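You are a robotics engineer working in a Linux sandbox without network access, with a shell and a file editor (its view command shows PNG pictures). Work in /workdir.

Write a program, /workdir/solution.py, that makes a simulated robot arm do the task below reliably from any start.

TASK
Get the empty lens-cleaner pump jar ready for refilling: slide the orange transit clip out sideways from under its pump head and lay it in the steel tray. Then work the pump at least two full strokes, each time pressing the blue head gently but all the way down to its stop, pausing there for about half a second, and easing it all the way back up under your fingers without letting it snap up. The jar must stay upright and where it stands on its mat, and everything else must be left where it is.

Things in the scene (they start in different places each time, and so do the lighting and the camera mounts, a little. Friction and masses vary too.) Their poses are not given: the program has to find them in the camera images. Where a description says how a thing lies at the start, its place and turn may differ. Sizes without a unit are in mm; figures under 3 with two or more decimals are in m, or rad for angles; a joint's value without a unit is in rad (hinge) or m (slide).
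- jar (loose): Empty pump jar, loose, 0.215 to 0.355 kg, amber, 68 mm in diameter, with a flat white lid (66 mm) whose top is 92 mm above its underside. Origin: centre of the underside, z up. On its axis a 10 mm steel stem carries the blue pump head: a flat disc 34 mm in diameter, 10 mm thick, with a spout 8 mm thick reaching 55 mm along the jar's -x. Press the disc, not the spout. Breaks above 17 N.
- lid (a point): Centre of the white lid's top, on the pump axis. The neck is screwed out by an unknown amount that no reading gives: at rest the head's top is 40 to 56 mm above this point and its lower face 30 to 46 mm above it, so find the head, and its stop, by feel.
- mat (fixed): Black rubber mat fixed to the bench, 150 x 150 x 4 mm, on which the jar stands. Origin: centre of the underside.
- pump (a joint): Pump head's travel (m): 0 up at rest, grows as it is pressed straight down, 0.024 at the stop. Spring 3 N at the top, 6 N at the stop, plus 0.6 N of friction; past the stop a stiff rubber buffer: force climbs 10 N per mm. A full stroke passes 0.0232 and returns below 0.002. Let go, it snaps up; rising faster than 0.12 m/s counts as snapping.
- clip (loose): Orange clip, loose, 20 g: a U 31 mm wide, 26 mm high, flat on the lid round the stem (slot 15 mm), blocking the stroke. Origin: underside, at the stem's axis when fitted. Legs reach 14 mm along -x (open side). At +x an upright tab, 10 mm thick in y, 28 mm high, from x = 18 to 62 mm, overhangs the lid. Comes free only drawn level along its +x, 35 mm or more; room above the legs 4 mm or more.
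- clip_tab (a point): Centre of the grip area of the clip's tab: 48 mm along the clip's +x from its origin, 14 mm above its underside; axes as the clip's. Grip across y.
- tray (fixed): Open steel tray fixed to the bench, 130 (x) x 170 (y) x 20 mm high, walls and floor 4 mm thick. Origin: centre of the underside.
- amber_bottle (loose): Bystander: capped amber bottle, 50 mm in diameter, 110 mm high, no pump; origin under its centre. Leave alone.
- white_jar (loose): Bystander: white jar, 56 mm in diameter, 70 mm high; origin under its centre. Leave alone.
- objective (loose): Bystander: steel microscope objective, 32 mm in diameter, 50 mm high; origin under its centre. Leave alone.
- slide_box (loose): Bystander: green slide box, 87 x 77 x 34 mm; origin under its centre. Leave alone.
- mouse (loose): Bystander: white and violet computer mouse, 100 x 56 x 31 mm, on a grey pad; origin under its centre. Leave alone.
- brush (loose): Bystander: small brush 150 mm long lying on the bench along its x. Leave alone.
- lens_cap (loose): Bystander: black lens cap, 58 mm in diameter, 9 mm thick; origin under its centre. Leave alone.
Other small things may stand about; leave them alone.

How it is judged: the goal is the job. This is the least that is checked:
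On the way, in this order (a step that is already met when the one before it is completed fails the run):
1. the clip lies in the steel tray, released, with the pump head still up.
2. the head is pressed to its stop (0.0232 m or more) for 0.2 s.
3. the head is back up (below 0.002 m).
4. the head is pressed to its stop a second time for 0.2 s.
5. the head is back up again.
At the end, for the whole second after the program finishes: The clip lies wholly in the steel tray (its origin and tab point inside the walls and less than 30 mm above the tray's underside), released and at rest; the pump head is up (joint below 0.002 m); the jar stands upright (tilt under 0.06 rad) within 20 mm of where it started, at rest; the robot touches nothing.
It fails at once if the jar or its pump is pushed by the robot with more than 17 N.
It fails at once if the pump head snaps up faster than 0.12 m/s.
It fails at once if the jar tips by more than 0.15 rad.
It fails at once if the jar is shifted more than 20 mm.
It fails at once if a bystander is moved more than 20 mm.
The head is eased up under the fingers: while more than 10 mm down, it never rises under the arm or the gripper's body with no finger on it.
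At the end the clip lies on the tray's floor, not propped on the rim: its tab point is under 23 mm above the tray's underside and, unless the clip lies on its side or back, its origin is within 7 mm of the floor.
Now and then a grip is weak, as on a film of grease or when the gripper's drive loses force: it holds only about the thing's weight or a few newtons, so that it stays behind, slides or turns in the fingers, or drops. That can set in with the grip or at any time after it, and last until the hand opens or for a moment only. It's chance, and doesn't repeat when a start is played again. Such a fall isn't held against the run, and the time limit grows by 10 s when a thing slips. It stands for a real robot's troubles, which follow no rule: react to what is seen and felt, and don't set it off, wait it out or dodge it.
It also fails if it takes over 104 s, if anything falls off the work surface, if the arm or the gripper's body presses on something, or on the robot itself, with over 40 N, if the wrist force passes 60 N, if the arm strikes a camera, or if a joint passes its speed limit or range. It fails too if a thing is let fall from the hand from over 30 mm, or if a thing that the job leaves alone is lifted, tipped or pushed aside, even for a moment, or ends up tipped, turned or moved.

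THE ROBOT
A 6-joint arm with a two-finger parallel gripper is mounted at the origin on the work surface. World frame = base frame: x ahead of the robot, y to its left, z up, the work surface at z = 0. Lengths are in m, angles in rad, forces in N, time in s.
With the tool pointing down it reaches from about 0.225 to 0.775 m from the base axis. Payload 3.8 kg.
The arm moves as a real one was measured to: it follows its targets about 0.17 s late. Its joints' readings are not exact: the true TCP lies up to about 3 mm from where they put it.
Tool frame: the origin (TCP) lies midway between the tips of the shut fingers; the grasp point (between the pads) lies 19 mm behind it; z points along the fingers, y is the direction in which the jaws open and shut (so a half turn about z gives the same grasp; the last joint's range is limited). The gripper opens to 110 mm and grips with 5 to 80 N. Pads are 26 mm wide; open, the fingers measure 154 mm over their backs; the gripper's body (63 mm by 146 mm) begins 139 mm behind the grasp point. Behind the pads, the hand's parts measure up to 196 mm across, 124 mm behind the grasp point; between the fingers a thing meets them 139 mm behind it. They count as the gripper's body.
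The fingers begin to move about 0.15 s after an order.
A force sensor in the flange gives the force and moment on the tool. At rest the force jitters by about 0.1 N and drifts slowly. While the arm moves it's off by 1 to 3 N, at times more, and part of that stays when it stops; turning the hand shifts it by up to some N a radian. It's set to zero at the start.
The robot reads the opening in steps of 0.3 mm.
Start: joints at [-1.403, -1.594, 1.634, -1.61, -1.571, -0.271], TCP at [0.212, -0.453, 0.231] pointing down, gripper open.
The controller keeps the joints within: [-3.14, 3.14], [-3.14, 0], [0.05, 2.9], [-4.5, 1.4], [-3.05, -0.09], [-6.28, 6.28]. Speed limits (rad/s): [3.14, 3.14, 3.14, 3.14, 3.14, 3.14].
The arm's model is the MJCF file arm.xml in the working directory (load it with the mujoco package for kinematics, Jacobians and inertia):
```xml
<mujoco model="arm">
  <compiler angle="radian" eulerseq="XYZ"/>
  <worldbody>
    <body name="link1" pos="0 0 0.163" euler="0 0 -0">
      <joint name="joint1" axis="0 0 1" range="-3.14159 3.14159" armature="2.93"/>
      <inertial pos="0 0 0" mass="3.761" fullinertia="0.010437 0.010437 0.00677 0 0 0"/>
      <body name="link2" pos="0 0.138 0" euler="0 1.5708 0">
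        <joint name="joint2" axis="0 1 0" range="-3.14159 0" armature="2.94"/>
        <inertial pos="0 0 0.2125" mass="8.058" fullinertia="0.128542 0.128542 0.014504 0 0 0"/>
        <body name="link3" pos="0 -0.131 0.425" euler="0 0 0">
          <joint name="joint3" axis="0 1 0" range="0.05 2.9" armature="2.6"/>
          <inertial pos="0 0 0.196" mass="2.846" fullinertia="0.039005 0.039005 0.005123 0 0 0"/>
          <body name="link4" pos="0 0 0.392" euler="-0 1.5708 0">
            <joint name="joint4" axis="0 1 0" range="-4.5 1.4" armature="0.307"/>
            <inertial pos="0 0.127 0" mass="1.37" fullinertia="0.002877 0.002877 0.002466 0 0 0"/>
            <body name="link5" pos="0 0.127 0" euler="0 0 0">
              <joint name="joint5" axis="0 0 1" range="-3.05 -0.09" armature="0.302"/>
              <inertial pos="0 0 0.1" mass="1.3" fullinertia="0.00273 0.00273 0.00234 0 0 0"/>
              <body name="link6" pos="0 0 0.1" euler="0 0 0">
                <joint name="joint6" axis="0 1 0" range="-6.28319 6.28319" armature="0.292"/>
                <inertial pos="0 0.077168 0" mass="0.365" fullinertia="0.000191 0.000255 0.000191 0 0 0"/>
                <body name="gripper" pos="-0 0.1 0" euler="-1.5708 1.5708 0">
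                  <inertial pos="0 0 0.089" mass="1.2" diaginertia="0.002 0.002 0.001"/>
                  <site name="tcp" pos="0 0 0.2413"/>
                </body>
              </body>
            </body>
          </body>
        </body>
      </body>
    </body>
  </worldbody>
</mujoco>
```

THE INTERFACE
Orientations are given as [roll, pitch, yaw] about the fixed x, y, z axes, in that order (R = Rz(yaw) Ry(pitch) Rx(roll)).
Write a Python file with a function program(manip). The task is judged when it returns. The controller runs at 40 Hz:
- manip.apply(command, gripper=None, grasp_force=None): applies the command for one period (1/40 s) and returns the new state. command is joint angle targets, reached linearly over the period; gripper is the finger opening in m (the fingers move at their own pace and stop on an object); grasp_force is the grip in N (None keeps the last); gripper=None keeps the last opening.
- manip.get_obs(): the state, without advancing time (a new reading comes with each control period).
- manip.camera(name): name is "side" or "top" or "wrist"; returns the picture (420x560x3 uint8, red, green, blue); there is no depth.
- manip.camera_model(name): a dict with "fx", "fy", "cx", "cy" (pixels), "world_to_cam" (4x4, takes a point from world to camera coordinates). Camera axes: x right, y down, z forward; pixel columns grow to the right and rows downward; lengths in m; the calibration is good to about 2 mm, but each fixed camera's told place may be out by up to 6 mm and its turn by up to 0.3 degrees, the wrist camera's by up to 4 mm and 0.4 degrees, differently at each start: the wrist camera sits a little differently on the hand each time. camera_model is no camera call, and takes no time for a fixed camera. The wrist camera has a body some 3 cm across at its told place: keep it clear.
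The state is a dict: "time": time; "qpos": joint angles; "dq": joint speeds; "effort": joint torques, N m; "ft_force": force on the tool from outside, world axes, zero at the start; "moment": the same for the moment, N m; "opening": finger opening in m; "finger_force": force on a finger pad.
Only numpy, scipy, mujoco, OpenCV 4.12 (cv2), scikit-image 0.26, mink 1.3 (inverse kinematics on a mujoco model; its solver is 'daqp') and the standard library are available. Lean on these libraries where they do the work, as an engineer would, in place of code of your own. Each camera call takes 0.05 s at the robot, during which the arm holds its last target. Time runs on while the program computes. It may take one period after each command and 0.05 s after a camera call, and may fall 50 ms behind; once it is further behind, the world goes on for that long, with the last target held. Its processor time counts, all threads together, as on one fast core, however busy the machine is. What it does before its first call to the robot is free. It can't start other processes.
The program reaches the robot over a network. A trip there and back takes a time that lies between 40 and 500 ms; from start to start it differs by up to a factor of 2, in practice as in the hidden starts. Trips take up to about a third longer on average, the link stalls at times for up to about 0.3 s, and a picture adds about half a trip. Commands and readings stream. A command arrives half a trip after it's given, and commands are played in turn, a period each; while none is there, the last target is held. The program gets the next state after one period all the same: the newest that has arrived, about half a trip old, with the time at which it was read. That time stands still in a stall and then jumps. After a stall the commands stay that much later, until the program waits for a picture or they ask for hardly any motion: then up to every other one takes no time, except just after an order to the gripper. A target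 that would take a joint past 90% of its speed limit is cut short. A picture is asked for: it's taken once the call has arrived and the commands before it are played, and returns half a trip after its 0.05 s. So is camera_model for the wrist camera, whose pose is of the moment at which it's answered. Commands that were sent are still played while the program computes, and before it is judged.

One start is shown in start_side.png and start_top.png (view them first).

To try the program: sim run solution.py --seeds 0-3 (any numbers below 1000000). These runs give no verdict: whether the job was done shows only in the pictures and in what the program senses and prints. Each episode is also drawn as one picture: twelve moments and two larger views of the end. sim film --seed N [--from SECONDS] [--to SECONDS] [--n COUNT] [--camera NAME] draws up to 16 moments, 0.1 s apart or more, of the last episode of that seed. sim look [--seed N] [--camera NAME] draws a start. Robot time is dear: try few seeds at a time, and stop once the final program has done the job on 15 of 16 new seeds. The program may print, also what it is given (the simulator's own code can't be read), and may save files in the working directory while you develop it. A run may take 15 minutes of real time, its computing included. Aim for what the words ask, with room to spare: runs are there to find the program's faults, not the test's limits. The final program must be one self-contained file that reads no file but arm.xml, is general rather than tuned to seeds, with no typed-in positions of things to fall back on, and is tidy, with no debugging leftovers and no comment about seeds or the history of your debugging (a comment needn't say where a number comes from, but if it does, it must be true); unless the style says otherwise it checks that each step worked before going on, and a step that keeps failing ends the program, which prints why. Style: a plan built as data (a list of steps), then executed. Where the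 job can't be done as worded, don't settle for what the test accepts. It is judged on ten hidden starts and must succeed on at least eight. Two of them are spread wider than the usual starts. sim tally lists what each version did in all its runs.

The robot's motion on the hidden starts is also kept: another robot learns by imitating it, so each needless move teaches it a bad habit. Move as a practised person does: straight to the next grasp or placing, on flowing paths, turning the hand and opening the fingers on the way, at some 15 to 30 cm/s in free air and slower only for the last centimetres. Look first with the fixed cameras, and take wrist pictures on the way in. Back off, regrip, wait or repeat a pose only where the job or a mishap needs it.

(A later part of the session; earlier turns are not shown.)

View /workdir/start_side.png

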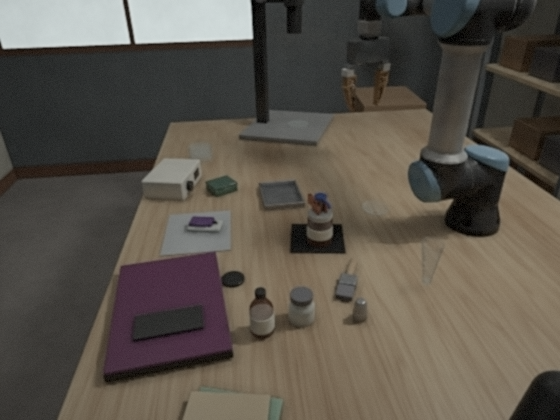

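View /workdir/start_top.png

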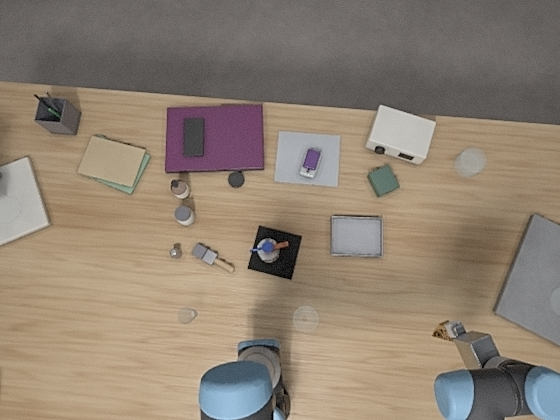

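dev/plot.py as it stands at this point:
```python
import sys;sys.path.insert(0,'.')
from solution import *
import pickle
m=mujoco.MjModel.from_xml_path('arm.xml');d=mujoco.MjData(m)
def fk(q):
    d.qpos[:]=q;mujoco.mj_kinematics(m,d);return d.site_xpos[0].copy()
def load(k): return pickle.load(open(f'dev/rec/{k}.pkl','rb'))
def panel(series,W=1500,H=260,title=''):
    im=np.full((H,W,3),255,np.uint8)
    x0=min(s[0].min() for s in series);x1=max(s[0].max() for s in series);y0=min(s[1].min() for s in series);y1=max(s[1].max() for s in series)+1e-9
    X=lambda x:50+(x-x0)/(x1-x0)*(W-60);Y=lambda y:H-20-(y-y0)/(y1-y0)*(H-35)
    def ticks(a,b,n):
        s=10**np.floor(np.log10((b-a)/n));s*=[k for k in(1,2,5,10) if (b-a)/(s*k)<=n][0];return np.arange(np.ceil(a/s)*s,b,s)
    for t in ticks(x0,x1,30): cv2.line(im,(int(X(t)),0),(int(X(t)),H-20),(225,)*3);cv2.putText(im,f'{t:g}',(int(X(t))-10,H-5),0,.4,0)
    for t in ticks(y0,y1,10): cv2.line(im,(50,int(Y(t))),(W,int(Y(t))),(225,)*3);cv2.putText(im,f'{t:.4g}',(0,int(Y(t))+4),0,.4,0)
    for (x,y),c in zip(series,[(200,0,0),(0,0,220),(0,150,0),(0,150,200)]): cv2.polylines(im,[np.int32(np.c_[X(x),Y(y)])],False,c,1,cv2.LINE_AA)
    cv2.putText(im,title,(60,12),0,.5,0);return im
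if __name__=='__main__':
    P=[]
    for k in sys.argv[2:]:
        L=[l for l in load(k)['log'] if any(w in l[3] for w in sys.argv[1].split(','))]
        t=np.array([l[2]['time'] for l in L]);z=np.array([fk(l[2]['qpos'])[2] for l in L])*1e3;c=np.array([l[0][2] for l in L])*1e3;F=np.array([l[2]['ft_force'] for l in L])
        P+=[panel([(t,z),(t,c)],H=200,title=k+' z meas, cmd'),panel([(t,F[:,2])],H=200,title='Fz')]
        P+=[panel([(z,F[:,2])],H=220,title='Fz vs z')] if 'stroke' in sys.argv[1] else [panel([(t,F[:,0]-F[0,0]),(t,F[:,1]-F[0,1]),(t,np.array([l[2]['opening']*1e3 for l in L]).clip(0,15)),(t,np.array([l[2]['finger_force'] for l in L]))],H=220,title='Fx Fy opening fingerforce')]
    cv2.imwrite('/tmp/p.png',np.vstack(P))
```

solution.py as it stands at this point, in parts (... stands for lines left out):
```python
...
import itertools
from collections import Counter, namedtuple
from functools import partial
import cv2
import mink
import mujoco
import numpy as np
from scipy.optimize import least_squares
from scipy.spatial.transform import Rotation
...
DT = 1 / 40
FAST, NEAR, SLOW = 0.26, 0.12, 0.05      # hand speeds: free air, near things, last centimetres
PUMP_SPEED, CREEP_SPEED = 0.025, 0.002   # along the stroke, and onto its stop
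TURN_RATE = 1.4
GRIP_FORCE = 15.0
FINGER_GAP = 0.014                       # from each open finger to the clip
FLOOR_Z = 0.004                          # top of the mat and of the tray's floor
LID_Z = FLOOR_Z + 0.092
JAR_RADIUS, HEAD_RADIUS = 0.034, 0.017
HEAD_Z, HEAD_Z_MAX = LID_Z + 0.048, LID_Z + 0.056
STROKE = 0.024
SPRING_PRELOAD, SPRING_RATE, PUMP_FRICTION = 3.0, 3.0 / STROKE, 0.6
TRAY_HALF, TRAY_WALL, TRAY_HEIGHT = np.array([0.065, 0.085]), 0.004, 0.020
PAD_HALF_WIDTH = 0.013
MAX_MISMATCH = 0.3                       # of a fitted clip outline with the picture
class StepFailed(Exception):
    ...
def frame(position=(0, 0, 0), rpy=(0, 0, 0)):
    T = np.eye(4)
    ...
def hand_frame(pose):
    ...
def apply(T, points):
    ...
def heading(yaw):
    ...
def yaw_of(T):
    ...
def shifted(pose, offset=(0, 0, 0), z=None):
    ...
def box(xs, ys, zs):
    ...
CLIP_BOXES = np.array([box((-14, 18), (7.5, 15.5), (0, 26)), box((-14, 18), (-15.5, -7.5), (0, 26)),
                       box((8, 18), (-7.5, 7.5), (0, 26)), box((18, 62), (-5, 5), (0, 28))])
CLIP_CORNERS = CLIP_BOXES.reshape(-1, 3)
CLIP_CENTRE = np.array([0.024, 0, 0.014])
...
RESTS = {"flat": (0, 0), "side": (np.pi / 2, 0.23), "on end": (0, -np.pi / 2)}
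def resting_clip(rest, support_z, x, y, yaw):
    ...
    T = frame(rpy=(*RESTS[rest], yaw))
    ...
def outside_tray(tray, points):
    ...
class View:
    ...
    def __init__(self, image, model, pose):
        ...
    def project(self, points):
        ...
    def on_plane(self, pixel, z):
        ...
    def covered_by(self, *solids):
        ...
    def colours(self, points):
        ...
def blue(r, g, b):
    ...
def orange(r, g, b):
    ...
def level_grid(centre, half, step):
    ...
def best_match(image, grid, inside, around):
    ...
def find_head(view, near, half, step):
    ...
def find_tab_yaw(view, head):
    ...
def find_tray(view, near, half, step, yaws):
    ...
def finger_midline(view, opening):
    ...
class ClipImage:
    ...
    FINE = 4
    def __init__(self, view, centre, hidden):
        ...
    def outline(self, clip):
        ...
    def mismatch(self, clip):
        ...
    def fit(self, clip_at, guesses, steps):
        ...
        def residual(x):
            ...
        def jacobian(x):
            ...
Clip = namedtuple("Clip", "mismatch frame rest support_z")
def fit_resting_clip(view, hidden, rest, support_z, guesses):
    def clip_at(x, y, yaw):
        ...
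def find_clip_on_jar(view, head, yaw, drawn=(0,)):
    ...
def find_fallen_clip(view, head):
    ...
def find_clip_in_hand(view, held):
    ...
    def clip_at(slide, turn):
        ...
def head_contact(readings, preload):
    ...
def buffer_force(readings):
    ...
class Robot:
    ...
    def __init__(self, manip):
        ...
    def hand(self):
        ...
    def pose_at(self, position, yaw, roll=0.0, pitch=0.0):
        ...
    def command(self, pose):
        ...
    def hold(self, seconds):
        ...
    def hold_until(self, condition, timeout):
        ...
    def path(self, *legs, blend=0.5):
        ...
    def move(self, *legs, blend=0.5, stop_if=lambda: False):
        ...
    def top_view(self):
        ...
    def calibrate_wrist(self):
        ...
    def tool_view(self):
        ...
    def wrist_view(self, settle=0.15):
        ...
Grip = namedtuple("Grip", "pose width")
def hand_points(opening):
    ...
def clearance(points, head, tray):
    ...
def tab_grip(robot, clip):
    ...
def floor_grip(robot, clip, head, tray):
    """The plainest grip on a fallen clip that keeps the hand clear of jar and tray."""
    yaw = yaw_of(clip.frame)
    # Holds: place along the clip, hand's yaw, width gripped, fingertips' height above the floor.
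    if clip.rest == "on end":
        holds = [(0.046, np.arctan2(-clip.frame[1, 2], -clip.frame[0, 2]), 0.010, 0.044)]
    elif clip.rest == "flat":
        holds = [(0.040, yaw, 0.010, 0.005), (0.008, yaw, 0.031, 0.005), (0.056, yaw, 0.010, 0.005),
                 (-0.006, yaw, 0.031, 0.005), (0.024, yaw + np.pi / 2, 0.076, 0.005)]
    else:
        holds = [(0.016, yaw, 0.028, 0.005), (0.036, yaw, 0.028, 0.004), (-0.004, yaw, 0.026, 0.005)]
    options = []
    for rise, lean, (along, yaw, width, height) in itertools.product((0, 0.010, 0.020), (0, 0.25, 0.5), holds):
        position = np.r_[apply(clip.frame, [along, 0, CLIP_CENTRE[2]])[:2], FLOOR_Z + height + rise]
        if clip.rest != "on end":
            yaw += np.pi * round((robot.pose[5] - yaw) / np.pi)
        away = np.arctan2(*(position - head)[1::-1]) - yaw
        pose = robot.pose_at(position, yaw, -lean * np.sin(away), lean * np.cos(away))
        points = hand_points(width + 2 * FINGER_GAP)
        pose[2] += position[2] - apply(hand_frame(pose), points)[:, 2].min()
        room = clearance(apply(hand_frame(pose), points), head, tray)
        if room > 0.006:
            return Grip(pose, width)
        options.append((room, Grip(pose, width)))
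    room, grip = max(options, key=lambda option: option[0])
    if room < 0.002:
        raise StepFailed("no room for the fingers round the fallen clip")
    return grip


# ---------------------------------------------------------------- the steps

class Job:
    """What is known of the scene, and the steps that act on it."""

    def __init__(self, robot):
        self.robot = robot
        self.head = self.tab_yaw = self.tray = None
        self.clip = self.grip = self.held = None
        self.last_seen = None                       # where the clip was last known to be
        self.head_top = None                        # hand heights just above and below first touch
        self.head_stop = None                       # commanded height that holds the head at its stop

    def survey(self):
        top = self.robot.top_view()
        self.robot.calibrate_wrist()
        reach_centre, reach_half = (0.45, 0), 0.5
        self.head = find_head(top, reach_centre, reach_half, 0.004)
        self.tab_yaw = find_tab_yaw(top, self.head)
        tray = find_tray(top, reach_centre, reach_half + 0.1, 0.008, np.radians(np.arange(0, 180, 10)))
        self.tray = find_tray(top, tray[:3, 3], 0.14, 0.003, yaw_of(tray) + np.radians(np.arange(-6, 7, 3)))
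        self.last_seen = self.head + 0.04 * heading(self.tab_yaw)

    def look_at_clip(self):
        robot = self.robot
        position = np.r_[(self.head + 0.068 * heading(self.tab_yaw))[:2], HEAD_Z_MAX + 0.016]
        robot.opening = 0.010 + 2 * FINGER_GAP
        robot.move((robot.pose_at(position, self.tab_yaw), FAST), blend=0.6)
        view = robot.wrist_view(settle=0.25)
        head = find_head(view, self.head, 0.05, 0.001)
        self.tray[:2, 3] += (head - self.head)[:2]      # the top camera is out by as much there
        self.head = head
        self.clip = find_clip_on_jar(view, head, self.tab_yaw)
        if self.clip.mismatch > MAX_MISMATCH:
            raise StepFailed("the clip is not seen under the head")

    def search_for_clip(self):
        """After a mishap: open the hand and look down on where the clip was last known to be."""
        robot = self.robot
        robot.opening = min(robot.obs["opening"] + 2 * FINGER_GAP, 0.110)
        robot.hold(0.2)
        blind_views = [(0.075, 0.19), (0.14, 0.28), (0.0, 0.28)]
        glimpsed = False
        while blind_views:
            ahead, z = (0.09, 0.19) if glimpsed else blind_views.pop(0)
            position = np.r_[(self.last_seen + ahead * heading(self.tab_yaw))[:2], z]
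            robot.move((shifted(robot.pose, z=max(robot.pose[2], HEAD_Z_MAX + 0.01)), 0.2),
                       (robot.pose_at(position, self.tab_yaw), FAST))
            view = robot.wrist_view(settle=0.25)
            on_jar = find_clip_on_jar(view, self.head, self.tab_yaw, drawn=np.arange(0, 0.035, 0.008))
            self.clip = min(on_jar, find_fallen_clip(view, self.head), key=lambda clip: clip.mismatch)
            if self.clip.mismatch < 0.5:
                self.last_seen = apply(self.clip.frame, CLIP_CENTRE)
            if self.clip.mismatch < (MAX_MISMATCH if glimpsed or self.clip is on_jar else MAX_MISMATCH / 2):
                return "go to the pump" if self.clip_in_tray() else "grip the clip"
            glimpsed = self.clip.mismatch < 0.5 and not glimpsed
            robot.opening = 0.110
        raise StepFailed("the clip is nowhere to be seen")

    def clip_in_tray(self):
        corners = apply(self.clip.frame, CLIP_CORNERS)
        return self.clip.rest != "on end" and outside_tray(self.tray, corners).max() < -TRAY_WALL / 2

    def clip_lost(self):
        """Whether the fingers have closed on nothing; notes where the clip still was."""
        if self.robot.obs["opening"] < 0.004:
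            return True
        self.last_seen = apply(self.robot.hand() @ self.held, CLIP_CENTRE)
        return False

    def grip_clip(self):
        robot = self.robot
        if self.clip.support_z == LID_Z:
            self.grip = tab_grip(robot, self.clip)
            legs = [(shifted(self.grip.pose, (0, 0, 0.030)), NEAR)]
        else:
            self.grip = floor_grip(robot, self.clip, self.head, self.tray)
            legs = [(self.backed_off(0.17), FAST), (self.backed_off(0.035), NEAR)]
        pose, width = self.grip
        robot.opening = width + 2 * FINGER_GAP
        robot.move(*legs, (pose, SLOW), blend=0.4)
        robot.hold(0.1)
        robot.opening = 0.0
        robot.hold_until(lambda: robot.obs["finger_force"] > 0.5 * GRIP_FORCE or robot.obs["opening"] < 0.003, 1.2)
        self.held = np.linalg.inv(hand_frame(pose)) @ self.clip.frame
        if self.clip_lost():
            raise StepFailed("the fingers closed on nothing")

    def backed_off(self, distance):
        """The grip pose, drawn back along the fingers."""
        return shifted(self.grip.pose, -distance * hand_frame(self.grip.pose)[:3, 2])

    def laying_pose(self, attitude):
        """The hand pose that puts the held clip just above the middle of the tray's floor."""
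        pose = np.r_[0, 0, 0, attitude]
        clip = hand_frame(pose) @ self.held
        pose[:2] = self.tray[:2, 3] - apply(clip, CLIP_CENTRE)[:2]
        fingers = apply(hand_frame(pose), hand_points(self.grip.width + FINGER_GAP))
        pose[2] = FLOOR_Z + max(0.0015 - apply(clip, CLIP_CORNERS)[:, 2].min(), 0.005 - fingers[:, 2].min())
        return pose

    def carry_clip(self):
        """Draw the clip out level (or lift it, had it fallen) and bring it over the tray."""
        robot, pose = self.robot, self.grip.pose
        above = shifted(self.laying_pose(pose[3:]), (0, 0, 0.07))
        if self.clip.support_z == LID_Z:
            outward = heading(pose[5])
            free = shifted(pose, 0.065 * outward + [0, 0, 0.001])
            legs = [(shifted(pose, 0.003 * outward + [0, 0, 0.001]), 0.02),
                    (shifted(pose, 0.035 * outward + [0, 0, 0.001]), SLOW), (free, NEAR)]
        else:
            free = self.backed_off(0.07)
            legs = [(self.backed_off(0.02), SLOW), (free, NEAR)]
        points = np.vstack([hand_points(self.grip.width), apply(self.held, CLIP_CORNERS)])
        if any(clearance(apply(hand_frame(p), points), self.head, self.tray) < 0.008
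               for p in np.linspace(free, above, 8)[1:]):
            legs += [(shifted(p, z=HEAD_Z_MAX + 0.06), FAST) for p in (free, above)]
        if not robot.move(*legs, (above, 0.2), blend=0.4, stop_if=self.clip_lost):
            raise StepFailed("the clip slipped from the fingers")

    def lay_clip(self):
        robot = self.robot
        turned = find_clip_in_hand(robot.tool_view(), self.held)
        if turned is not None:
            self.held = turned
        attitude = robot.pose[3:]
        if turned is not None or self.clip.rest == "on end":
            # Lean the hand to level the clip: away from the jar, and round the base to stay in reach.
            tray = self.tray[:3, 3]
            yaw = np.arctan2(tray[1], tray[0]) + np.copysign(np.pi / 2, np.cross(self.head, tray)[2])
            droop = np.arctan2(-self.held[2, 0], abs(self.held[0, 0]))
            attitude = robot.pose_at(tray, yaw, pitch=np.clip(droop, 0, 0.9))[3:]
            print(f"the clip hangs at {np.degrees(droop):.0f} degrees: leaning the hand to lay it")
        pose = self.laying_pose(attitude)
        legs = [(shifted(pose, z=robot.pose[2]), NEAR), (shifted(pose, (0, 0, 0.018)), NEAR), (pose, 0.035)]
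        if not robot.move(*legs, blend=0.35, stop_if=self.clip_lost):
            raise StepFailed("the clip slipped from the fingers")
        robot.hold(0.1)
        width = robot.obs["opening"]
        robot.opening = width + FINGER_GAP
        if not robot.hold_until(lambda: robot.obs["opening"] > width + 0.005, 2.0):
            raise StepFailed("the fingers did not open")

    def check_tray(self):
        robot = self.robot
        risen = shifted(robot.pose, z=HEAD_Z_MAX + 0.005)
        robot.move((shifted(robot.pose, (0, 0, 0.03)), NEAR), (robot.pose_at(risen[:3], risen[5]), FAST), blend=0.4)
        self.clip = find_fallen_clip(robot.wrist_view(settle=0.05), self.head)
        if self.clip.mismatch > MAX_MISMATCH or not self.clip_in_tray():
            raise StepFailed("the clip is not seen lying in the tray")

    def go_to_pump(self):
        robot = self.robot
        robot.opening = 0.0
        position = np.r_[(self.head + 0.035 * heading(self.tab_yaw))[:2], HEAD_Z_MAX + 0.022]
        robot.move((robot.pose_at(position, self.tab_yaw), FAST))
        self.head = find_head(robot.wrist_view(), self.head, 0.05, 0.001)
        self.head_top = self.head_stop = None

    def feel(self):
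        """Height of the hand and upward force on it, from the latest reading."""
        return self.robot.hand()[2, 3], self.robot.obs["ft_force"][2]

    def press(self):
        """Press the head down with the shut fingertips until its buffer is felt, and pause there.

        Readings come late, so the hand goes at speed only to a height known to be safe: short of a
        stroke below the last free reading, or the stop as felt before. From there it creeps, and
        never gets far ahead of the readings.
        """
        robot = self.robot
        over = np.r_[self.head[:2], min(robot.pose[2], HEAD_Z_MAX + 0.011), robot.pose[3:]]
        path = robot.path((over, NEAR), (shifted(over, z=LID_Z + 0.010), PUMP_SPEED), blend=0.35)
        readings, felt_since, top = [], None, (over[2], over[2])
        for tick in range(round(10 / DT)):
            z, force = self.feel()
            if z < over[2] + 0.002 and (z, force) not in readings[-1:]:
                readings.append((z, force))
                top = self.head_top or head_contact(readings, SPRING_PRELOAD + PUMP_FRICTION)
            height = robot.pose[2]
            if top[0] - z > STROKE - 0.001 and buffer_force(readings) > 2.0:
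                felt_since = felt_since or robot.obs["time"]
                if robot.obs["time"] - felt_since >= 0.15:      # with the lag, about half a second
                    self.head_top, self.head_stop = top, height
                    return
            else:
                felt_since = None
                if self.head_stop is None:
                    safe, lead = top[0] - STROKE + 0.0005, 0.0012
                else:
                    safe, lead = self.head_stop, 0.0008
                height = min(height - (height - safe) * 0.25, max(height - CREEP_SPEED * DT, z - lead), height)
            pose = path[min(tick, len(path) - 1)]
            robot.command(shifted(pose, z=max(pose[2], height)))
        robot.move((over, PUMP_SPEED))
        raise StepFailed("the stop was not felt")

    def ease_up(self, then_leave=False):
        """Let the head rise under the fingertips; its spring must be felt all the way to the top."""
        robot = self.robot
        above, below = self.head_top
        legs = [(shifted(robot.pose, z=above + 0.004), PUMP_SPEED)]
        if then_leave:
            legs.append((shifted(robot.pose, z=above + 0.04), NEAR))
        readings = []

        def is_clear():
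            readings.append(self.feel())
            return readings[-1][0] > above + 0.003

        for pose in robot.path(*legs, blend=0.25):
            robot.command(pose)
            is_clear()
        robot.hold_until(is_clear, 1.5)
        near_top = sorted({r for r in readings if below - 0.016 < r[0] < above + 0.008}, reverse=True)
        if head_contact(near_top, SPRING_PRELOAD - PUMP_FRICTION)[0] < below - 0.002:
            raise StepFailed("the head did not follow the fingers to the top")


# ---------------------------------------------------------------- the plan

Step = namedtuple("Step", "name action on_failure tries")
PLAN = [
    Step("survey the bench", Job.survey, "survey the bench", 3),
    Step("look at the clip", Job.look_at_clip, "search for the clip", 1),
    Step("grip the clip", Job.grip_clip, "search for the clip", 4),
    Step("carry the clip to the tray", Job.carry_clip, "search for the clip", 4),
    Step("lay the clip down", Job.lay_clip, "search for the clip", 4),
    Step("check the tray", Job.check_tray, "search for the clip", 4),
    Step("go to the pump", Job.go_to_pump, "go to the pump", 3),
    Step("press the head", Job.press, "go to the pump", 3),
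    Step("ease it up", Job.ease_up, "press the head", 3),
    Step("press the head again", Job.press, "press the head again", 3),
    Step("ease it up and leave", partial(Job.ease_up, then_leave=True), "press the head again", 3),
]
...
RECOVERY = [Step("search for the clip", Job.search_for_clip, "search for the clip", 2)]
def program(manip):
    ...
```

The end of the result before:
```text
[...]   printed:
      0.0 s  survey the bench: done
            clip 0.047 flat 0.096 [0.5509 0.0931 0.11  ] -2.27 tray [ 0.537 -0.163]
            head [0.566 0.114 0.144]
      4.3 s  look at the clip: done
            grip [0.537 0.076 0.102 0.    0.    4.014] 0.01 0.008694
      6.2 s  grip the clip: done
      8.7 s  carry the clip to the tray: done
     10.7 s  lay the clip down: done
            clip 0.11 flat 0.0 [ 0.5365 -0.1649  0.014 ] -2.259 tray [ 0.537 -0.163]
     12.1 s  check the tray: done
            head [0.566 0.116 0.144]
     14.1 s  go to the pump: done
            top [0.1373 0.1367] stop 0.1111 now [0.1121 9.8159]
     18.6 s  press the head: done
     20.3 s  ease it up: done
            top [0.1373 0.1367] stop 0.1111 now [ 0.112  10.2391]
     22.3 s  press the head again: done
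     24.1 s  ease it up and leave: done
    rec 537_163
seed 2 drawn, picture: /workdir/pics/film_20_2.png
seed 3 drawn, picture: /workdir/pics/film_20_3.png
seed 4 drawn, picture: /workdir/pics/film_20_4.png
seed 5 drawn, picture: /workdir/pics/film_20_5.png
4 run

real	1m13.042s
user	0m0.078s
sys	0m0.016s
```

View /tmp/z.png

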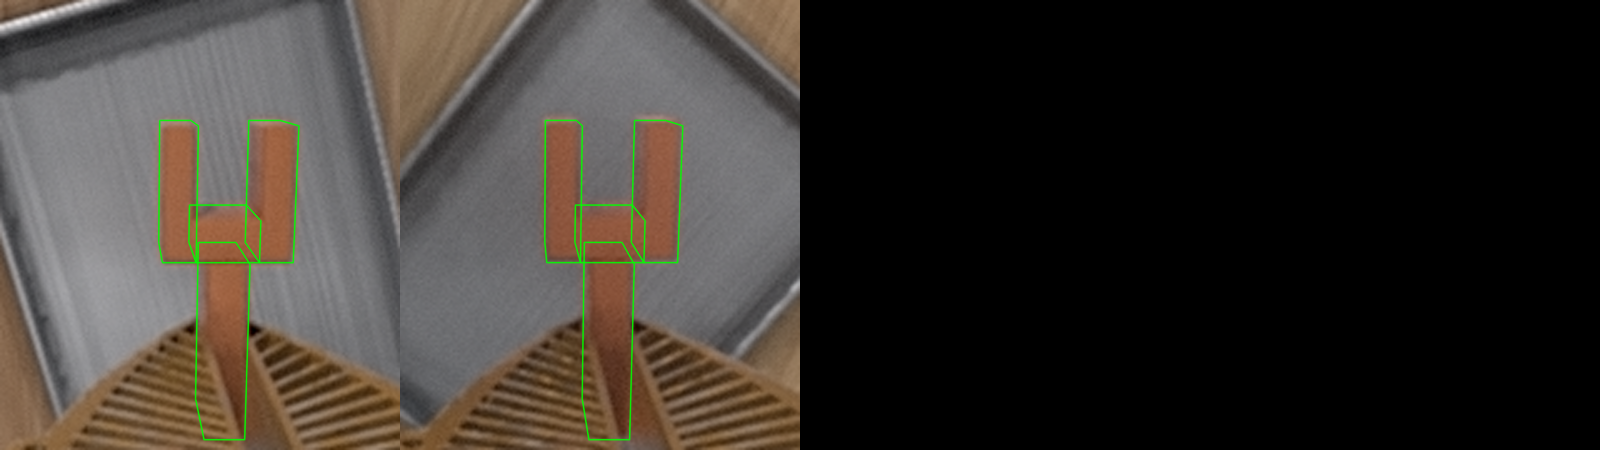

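```bash
cd /workdir; sed -i "s/if 'stroke' in sys.argv\[1\]/if 'press' in sys.argv[1]/" dev/plot.py; python dev/plot.py press,ease 479_373 514_257; sim film --seed 4 --from 6 --to 8.3 --n 12 --camera wrist
```

View /tmp/p.png

```text
picture: /workdir/pics/part_0_4.png
```

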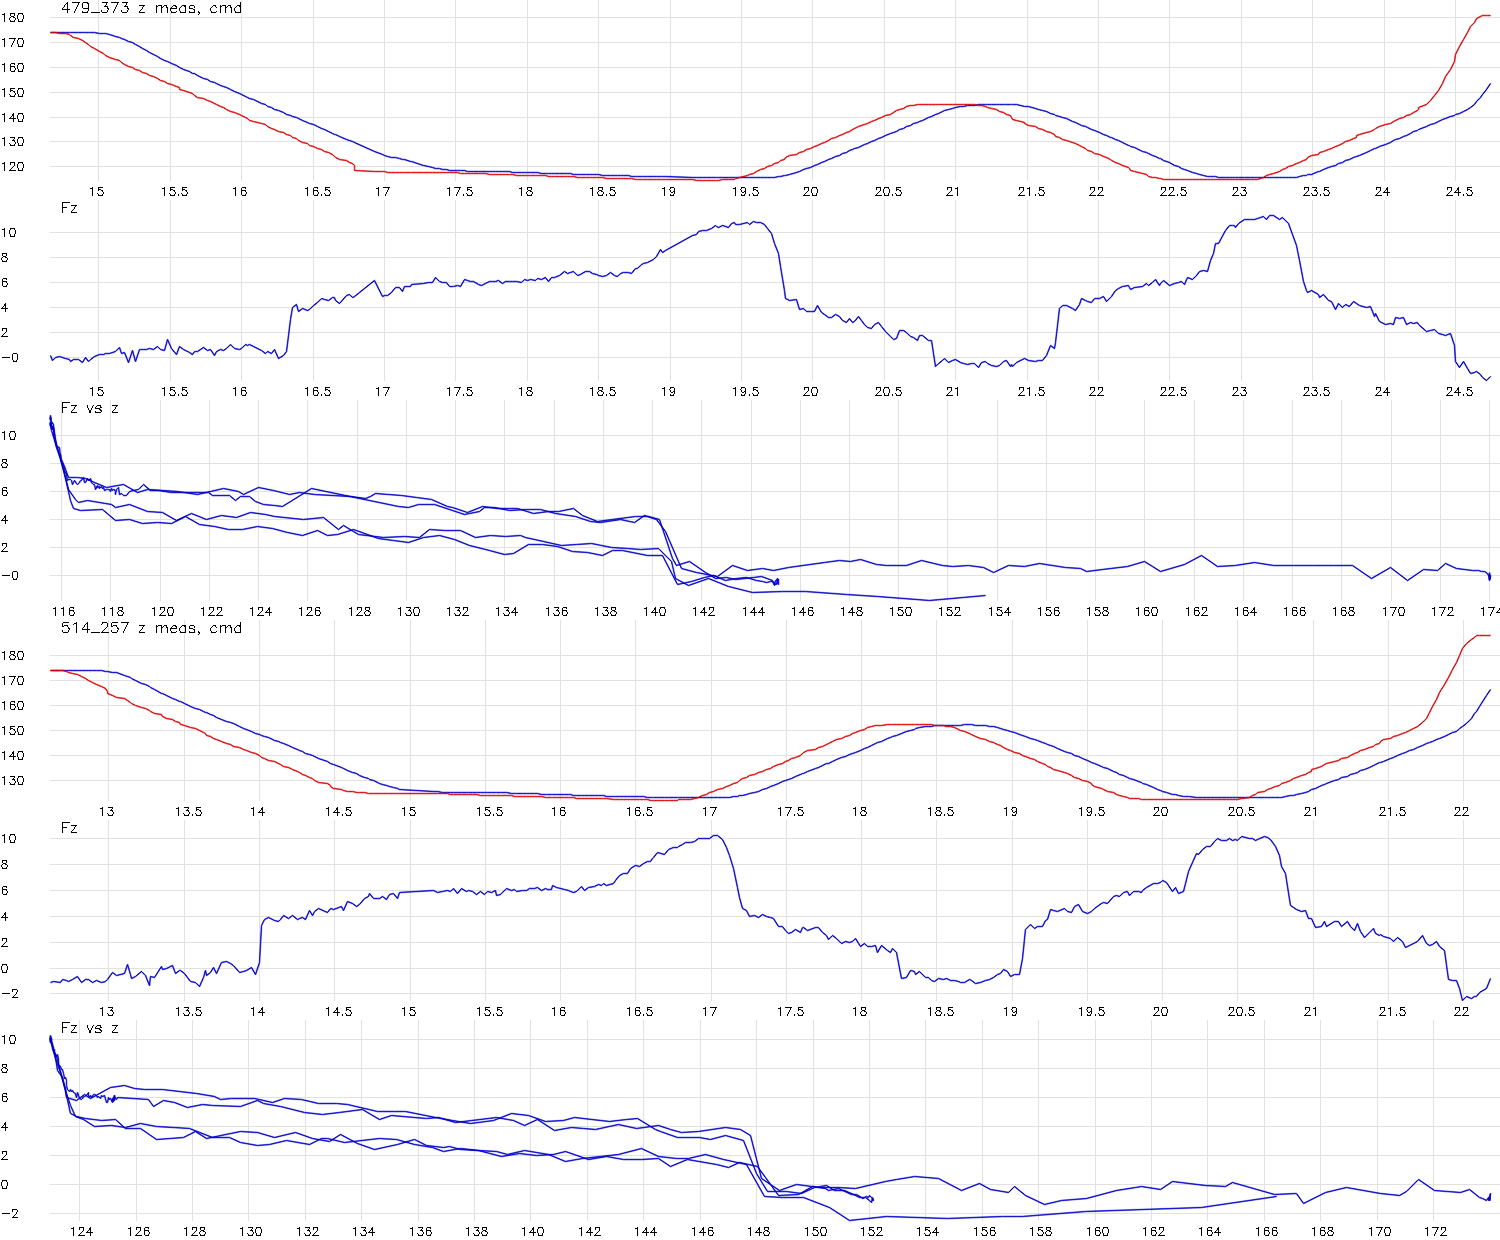

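View /workdir/pics/part_0_4.png

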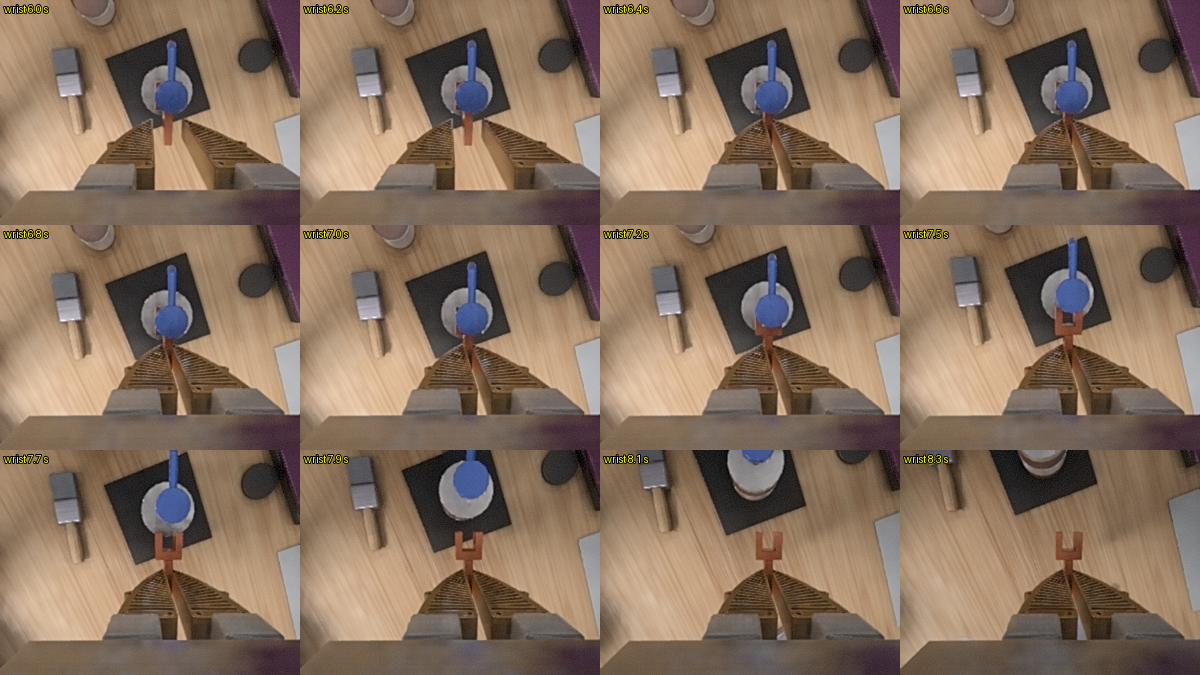

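```bash
cd /workdir; python - <<'E'
s=open('solution.py').read()
def rep(a,b):
    global s
    assert s.count(a)==1,(s.count(a),a)
    s=s.replace(a,b)
rep('''            if top[0] - z > STROKE - 0.001 and buffer_force(readings) > 2.0:
                felt_since = felt_since or robot.obs["time"]
                if robot.obs["time"] - felt_since >= 0.15:      # with the lag, about half a second
''','''            depth = top[0] - z
            if depth > STROKE / 2 and buffer_force(readings) > (2.0 if depth > STROKE - 0.0005 else 4.0):
                felt_since = felt_since or robot.obs["time"]
                if depth < STROKE - 0.002:
                    break
                if robot.obs["time"] - felt_since >= 0.15:      # with the lag, about half a second
''')
rep("top[0] - STROKE + 0.0005, 0.0012","top[0] - STROKE - 0.0005, 0.0012")
rep('''        Readings come late, so the hand goes at speed only to a height known to be safe: short of a
        stroke below the last free reading, or the stop as felt before. From there it creeps, and
        never gets far ahead of the readings.''','''        Readings come late, so the hand goes at speed only to a height known to be safe: a stroke
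        below the last free reading (plus what the arm yields), or the stop as felt before. From
        there it creeps, and never gets far ahead of the readings.''')
rep('"the stop was not felt"','"the stop was not felt at a full stroke\'s depth"')
open('solution.py','w').write(s)
E
cat > dev/fault.py <<'E'

def _fault(s,g,f):
    j=s.job
    if not hasattr(s,'n'): s.n=0
    if s.step.startswith('carry') or 0<s.n<99:
        key=min(FAULTS,key=lambda y:abs(y-j.head[1]));d,op,dur=FAULTS[key]
        dist=np.linalg.norm(j.robot.pose[:2]-j.grip.pose[:2])
        if d<0: hit=np.linalg.norm(j.robot.pose[:2]-j.tray[:2,3])<-d
        else: hit=dist>d
        if s.n==0 and hit: s.n=1;print('        FAULT',d,op,dur)
        if 0<s.n<=dur: s.n+=1;return op,5.0
        if s.n: s.n=99
    return g,f
Job.go_to_pump=lambda j:None
PLAN[6:]=[Step("go to the pump",lambda j:j.robot.hold(.1),None,1)]
E
(cat solution.py dev/wrap.py dev/fault.py; echo "FAULTS={0.141:(0.020,0.016,14),0.213:(0.040,0.016,14),0.007:(0.15,0.016,14),-0.066:(0.065,0.0100,16),0.178:(0.07,0.0103,8),0.114:(-0.10,0.016,14)}") > dev/runf.py; time sim run dev/runf.py --seeds 0-5
```

```text
seed 0: stopped at 30.40 s: the force at the wrist passed 60 N (30.4 s, 0.42 s of it while the program computed)
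  peaks (forces smoothed over 0.04 s; joint_speed as a share of its limit): {'wrist_N': 60.15, 'joint_speed': 0.37}
  printed:
      0.0 s  survey the bench: done
            clip 0.058 flat 0.096 [0.5561 0.1161 0.11  ] -1.601 tray [ 0.512 -0.356]
            head [0.557 0.141 0.144]
      4.5 s  look at the clip: done
            grip [0.555 0.094 0.102 0.    0.    4.682] 0.01 0.008694
      6.4 s  grip the clip: done
            FAULT 0.02 0.016 14
      8.2 s  carry the clip to the tray: the clip slipped from the fingers
            clip 0.123 on end 0.0 [0.547  0.0855 0.038 ] -3.118 tray [ 0.512 -0.356]
     10.0 s  search for the clip: done
            grip [0.555 0.094 0.102 0.    0.    4.682] 0.01 0.028336
     10.0 s  grip the clip: no room for the fingers round the fallen clip
            clip 0.12 on end 0.0 [0.5497 0.0831 0.038 ] -3.138 tray [ 0.512 -0.356]
     11.5 s  search for the clip: done
            grip [ 0.55   0.083  0.06  -0.496  0.066  3.148] 0.01 0.037996
     15.0 s  grip the clip: done
     16.2 s  carry the clip to the tray: the clip slipped from the fingers
            clip 0.116 on end 0.0 [0.5475 0.0838 0.038 ] -3.135 tray [ 0.512 -0.356]
     18.8 s  search for the clip: done
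            grip [ 0.548  0.084  0.06  -0.493  0.085  3.148] 0.01 0.038318000000000005
     22.4 s  grip the clip: done
     23.5 s  carry the clip to the tray: the clip slipped from the fingers
            clip 0.12 on end 0.0 [0.5423 0.0811 0.038 ] -2.992 tray [ 0.512 -0.356]
     26.2 s  search for the clip: done
            grip [ 0.542  0.081  0.061 -0.448  0.222  3.361] 0.01 0.037996
     29.7 s  grip the clip: done
    rec 512_356
seed 1: ran (20.47 s)
  peaks (forces smoothed over 0.04 s; joint_speed as a share of its limit): {'wrist_N': 1.4, 'joint_speed': 0.3}
  printed:
      0.0 s  survey the bench: done
            clip 0.102 flat 0.096 [0.5063 0.1911 0.11  ] -1.168 tray [ 0.563 -0.219]
            head [0.496 0.213 0.144]
      4.3 s  look at the clip: done
            grip [0.515 0.171 0.102 0.    0.    5.116] 0.01 0.009016
      6.2 s  grip the clip: done
            FAULT 0.04 0.016 14
      8.1 s  carry the clip to the tray: the clip slipped from the fingers
            clip 0.026 flat 0.0 [0.5692 0.0574 0.014 ] 2.491 tray [ 0.563 -0.219]
      9.9 s  search for the clip: done
            grip [ 0.556  0.067  0.009 -0.     0.     5.633] 0.01 0.008694
     12.9 s  grip the clip: done
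     15.5 s  carry the clip to the tray: done
     17.5 s  lay the clip down: done
            clip 0.11 flat 0.0 [ 0.5624 -0.2188  0.014 ] 2.49 tray [ 0.563 -0.219]
     18.9 s  check the tray: done
            head [0.496 0.213 0.144]
     19.0 s  go to the pump: done
    rec 563_219
seed 2: ran (26.34 s, 0.05 s of it while the program computed)
  peaks (forces smoothed over 0.04 s; joint_speed as a share of its limit): {'wrist_N': 1.43, 'joint_speed': 0.47}
  printed:
      0.0 s  survey the bench: done
            clip 0.061 flat 0.096 [ 0.5608 -0.0083  0.11  ] -2.491 tray [ 0.479 -0.373]
            head [0.58  0.007 0.144]
      3.9 s  look at the clip: done
            grip [ 0.543 -0.022  0.102  0.     0.     3.792] 0.01 0.009016
      5.7 s  grip the clip: done
      7.1 s  carry the clip to the tray: the clip slipped from the fingers
            clip 0.054 flat 0.096 [ 0.5616 -0.0107  0.11  ] -2.47 tray [ 0.479 -0.373]
      8.8 s  search for the clip: done
            grip [ 0.544 -0.024  0.102  0.     0.     3.813] 0.01 0.008694
     11.1 s  grip the clip: done
            FAULT 0.15 0.016 14
     13.8 s  carry the clip to the tray: the clip slipped from the fingers
            clip 0.076 flat 0.0 [ 0.4962 -0.1704  0.014 ] -2.936 tray [ 0.479 -0.373]
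     15.8 s  search for the clip: done
            grip [ 0.481 -0.174  0.009  0.     0.     3.347] 0.01 0.009016
     18.9 s  grip the clip: done
     21.2 s  carry the clip to the tray: done
     23.3 s  lay the clip down: done
            clip 0.03 flat 0.0 [ 0.4744 -0.3751  0.014 ] -2.935 tray [ 0.479 -0.373]
     24.8 s  check the tray: done
            head [0.58  0.007 0.144]
     24.9 s  go to the pump: done
    rec 479_373
seed 3: ran (11.0 s)
  peaks (forces smoothed over 0.04 s; joint_speed as a share of its limit): {'wrist_N': 1.1, 'joint_speed': 0.24}
  printed:
      0.0 s  survey the bench: done
            clip 0.036 flat 0.096 [ 0.5769 -0.0888  0.11  ] -1.972 tray [ 0.514 -0.257]
            head [ 0.586 -0.066  0.144]
      3.6 s  look at the clip: done
            grip [ 0.568 -0.109  0.102  0.     0.     4.311] 0.01 0.009016
      5.5 s  grip the clip: done
            FAULT 0.065 0.01 16
      7.7 s  carry the clip to the tray: the clip slipped from the fingers
            clip 0.057 side 0.0 [ 0.5186 -0.2744  0.0137] -1.702 tray [ 0.514 -0.257]
      9.5 s  search for the clip: done
            head [ 0.586 -0.066  0.144]
      9.6 s  go to the pump: done
    rec 514_257
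seed 4: ran (20.83 s, 0.05 s of it while the program computed)
  peaks (forces smoothed over 0.04 s; joint_speed as a share of its limit): {'wrist_N': 1.41, 'joint_speed': 0.25}
  printed:
      0.0 s  survey the bench: done
            clip 0.051 flat 0.096 [0.5252 0.1549 0.11  ] -1.943 tray [ 0.532 -0.175]
            head [0.535 0.178 0.144]
      4.4 s  look at the clip: done
            grip [0.517 0.134 0.102 0.    0.    4.34 ] 0.01 0.009016
      6.3 s  grip the clip: done
            FAULT 0.07 0.0103 8
      8.4 s  carry the clip to the tray: the clip slipped from the fingers
            clip 0.051 flat 0.0 [0.4985 0.0484 0.014 ] -2.096 tray [ 0.532 -0.175]
     10.3 s  search for the clip: done
            grip [0.49  0.035 0.009 0.    0.    4.187] 0.01 0.008694
     13.4 s  grip the clip: done
     15.7 s  carry the clip to the tray: done
     17.8 s  lay the clip down: done
            clip 0.082 flat 0.0 [ 0.5316 -0.1764  0.014 ] -2.104 tray [ 0.532 -0.175]
     19.3 s  check the tray: done
            head [0.535 0.178 0.144]
     19.4 s  go to the pump: done
    rec 532_175
seed 5: ran (26.7 s, 0.05 s of it while the program computed)
  peaks (forces smoothed over 0.04 s; joint_speed as a share of its limit): {'wrist_N': 1.58, 'joint_speed': 0.2}
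  printed:
      0.0 s  survey the bench: done
            clip 0.047 flat 0.096 [0.5509 0.0931 0.11  ] -2.27 tray [ 0.537 -0.163]
            head [0.566 0.114 0.144]
      4.3 s  look at the clip: done
            grip [0.537 0.076 0.102 0.    0.    4.014] 0.01 0.008694
      6.2 s  grip the clip: done
            FAULT -0.1 0.016 14
      8.9 s  carry the clip to the tray: the clip slipped from the fingers
            clip 0.028 on end 0.0 [ 0.5735 -0.0085  0.038 ] -2.467 tray [ 0.537 -0.163]
     10.7 s  search for the clip: done
            grip [ 0.573 -0.008  0.048  0.     0.     4.048] 0.01 0.002254
     14.2 s  grip the clip: the fingers closed on nothing
            clip 0.047 flat 0.0 [0.5853 0.0113 0.014 ] 0.939 tray [ 0.537 -0.163]
     16.3 s  search for the clip: done
            grip [0.595 0.024 0.009 0.    0.    4.08 ] 0.01 0.009016
     19.5 s  grip the clip: done
     21.6 s  carry the clip to the tray: done
     23.7 s  lay the clip down: done
            clip 0.174 flat 0.0 [ 0.539 -0.163  0.014] 0.951 tray [ 0.537 -0.163]
     25.1 s  check the tray: done
            head [0.566 0.114 0.144]
     25.2 s  go to the pump: done
    rec 537_163
seed 0 drawn, picture: /workdir/pics/film_26_0.png
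seed 1 drawn, picture: /workdir/pics/film_26_1.png
seed 2 drawn, picture: /workdir/pics/film_26_2.png
seed 3 drawn, picture: /workdir/pics/film_26_3.png
seed 4 drawn, picture: /workdir/pics/film_26_4.png
seed 5 drawn, picture: /workdir/pics/film_26_5.png
6 run

real	1m32.395s
user	0m0.069s
sys	0m0.022s
```

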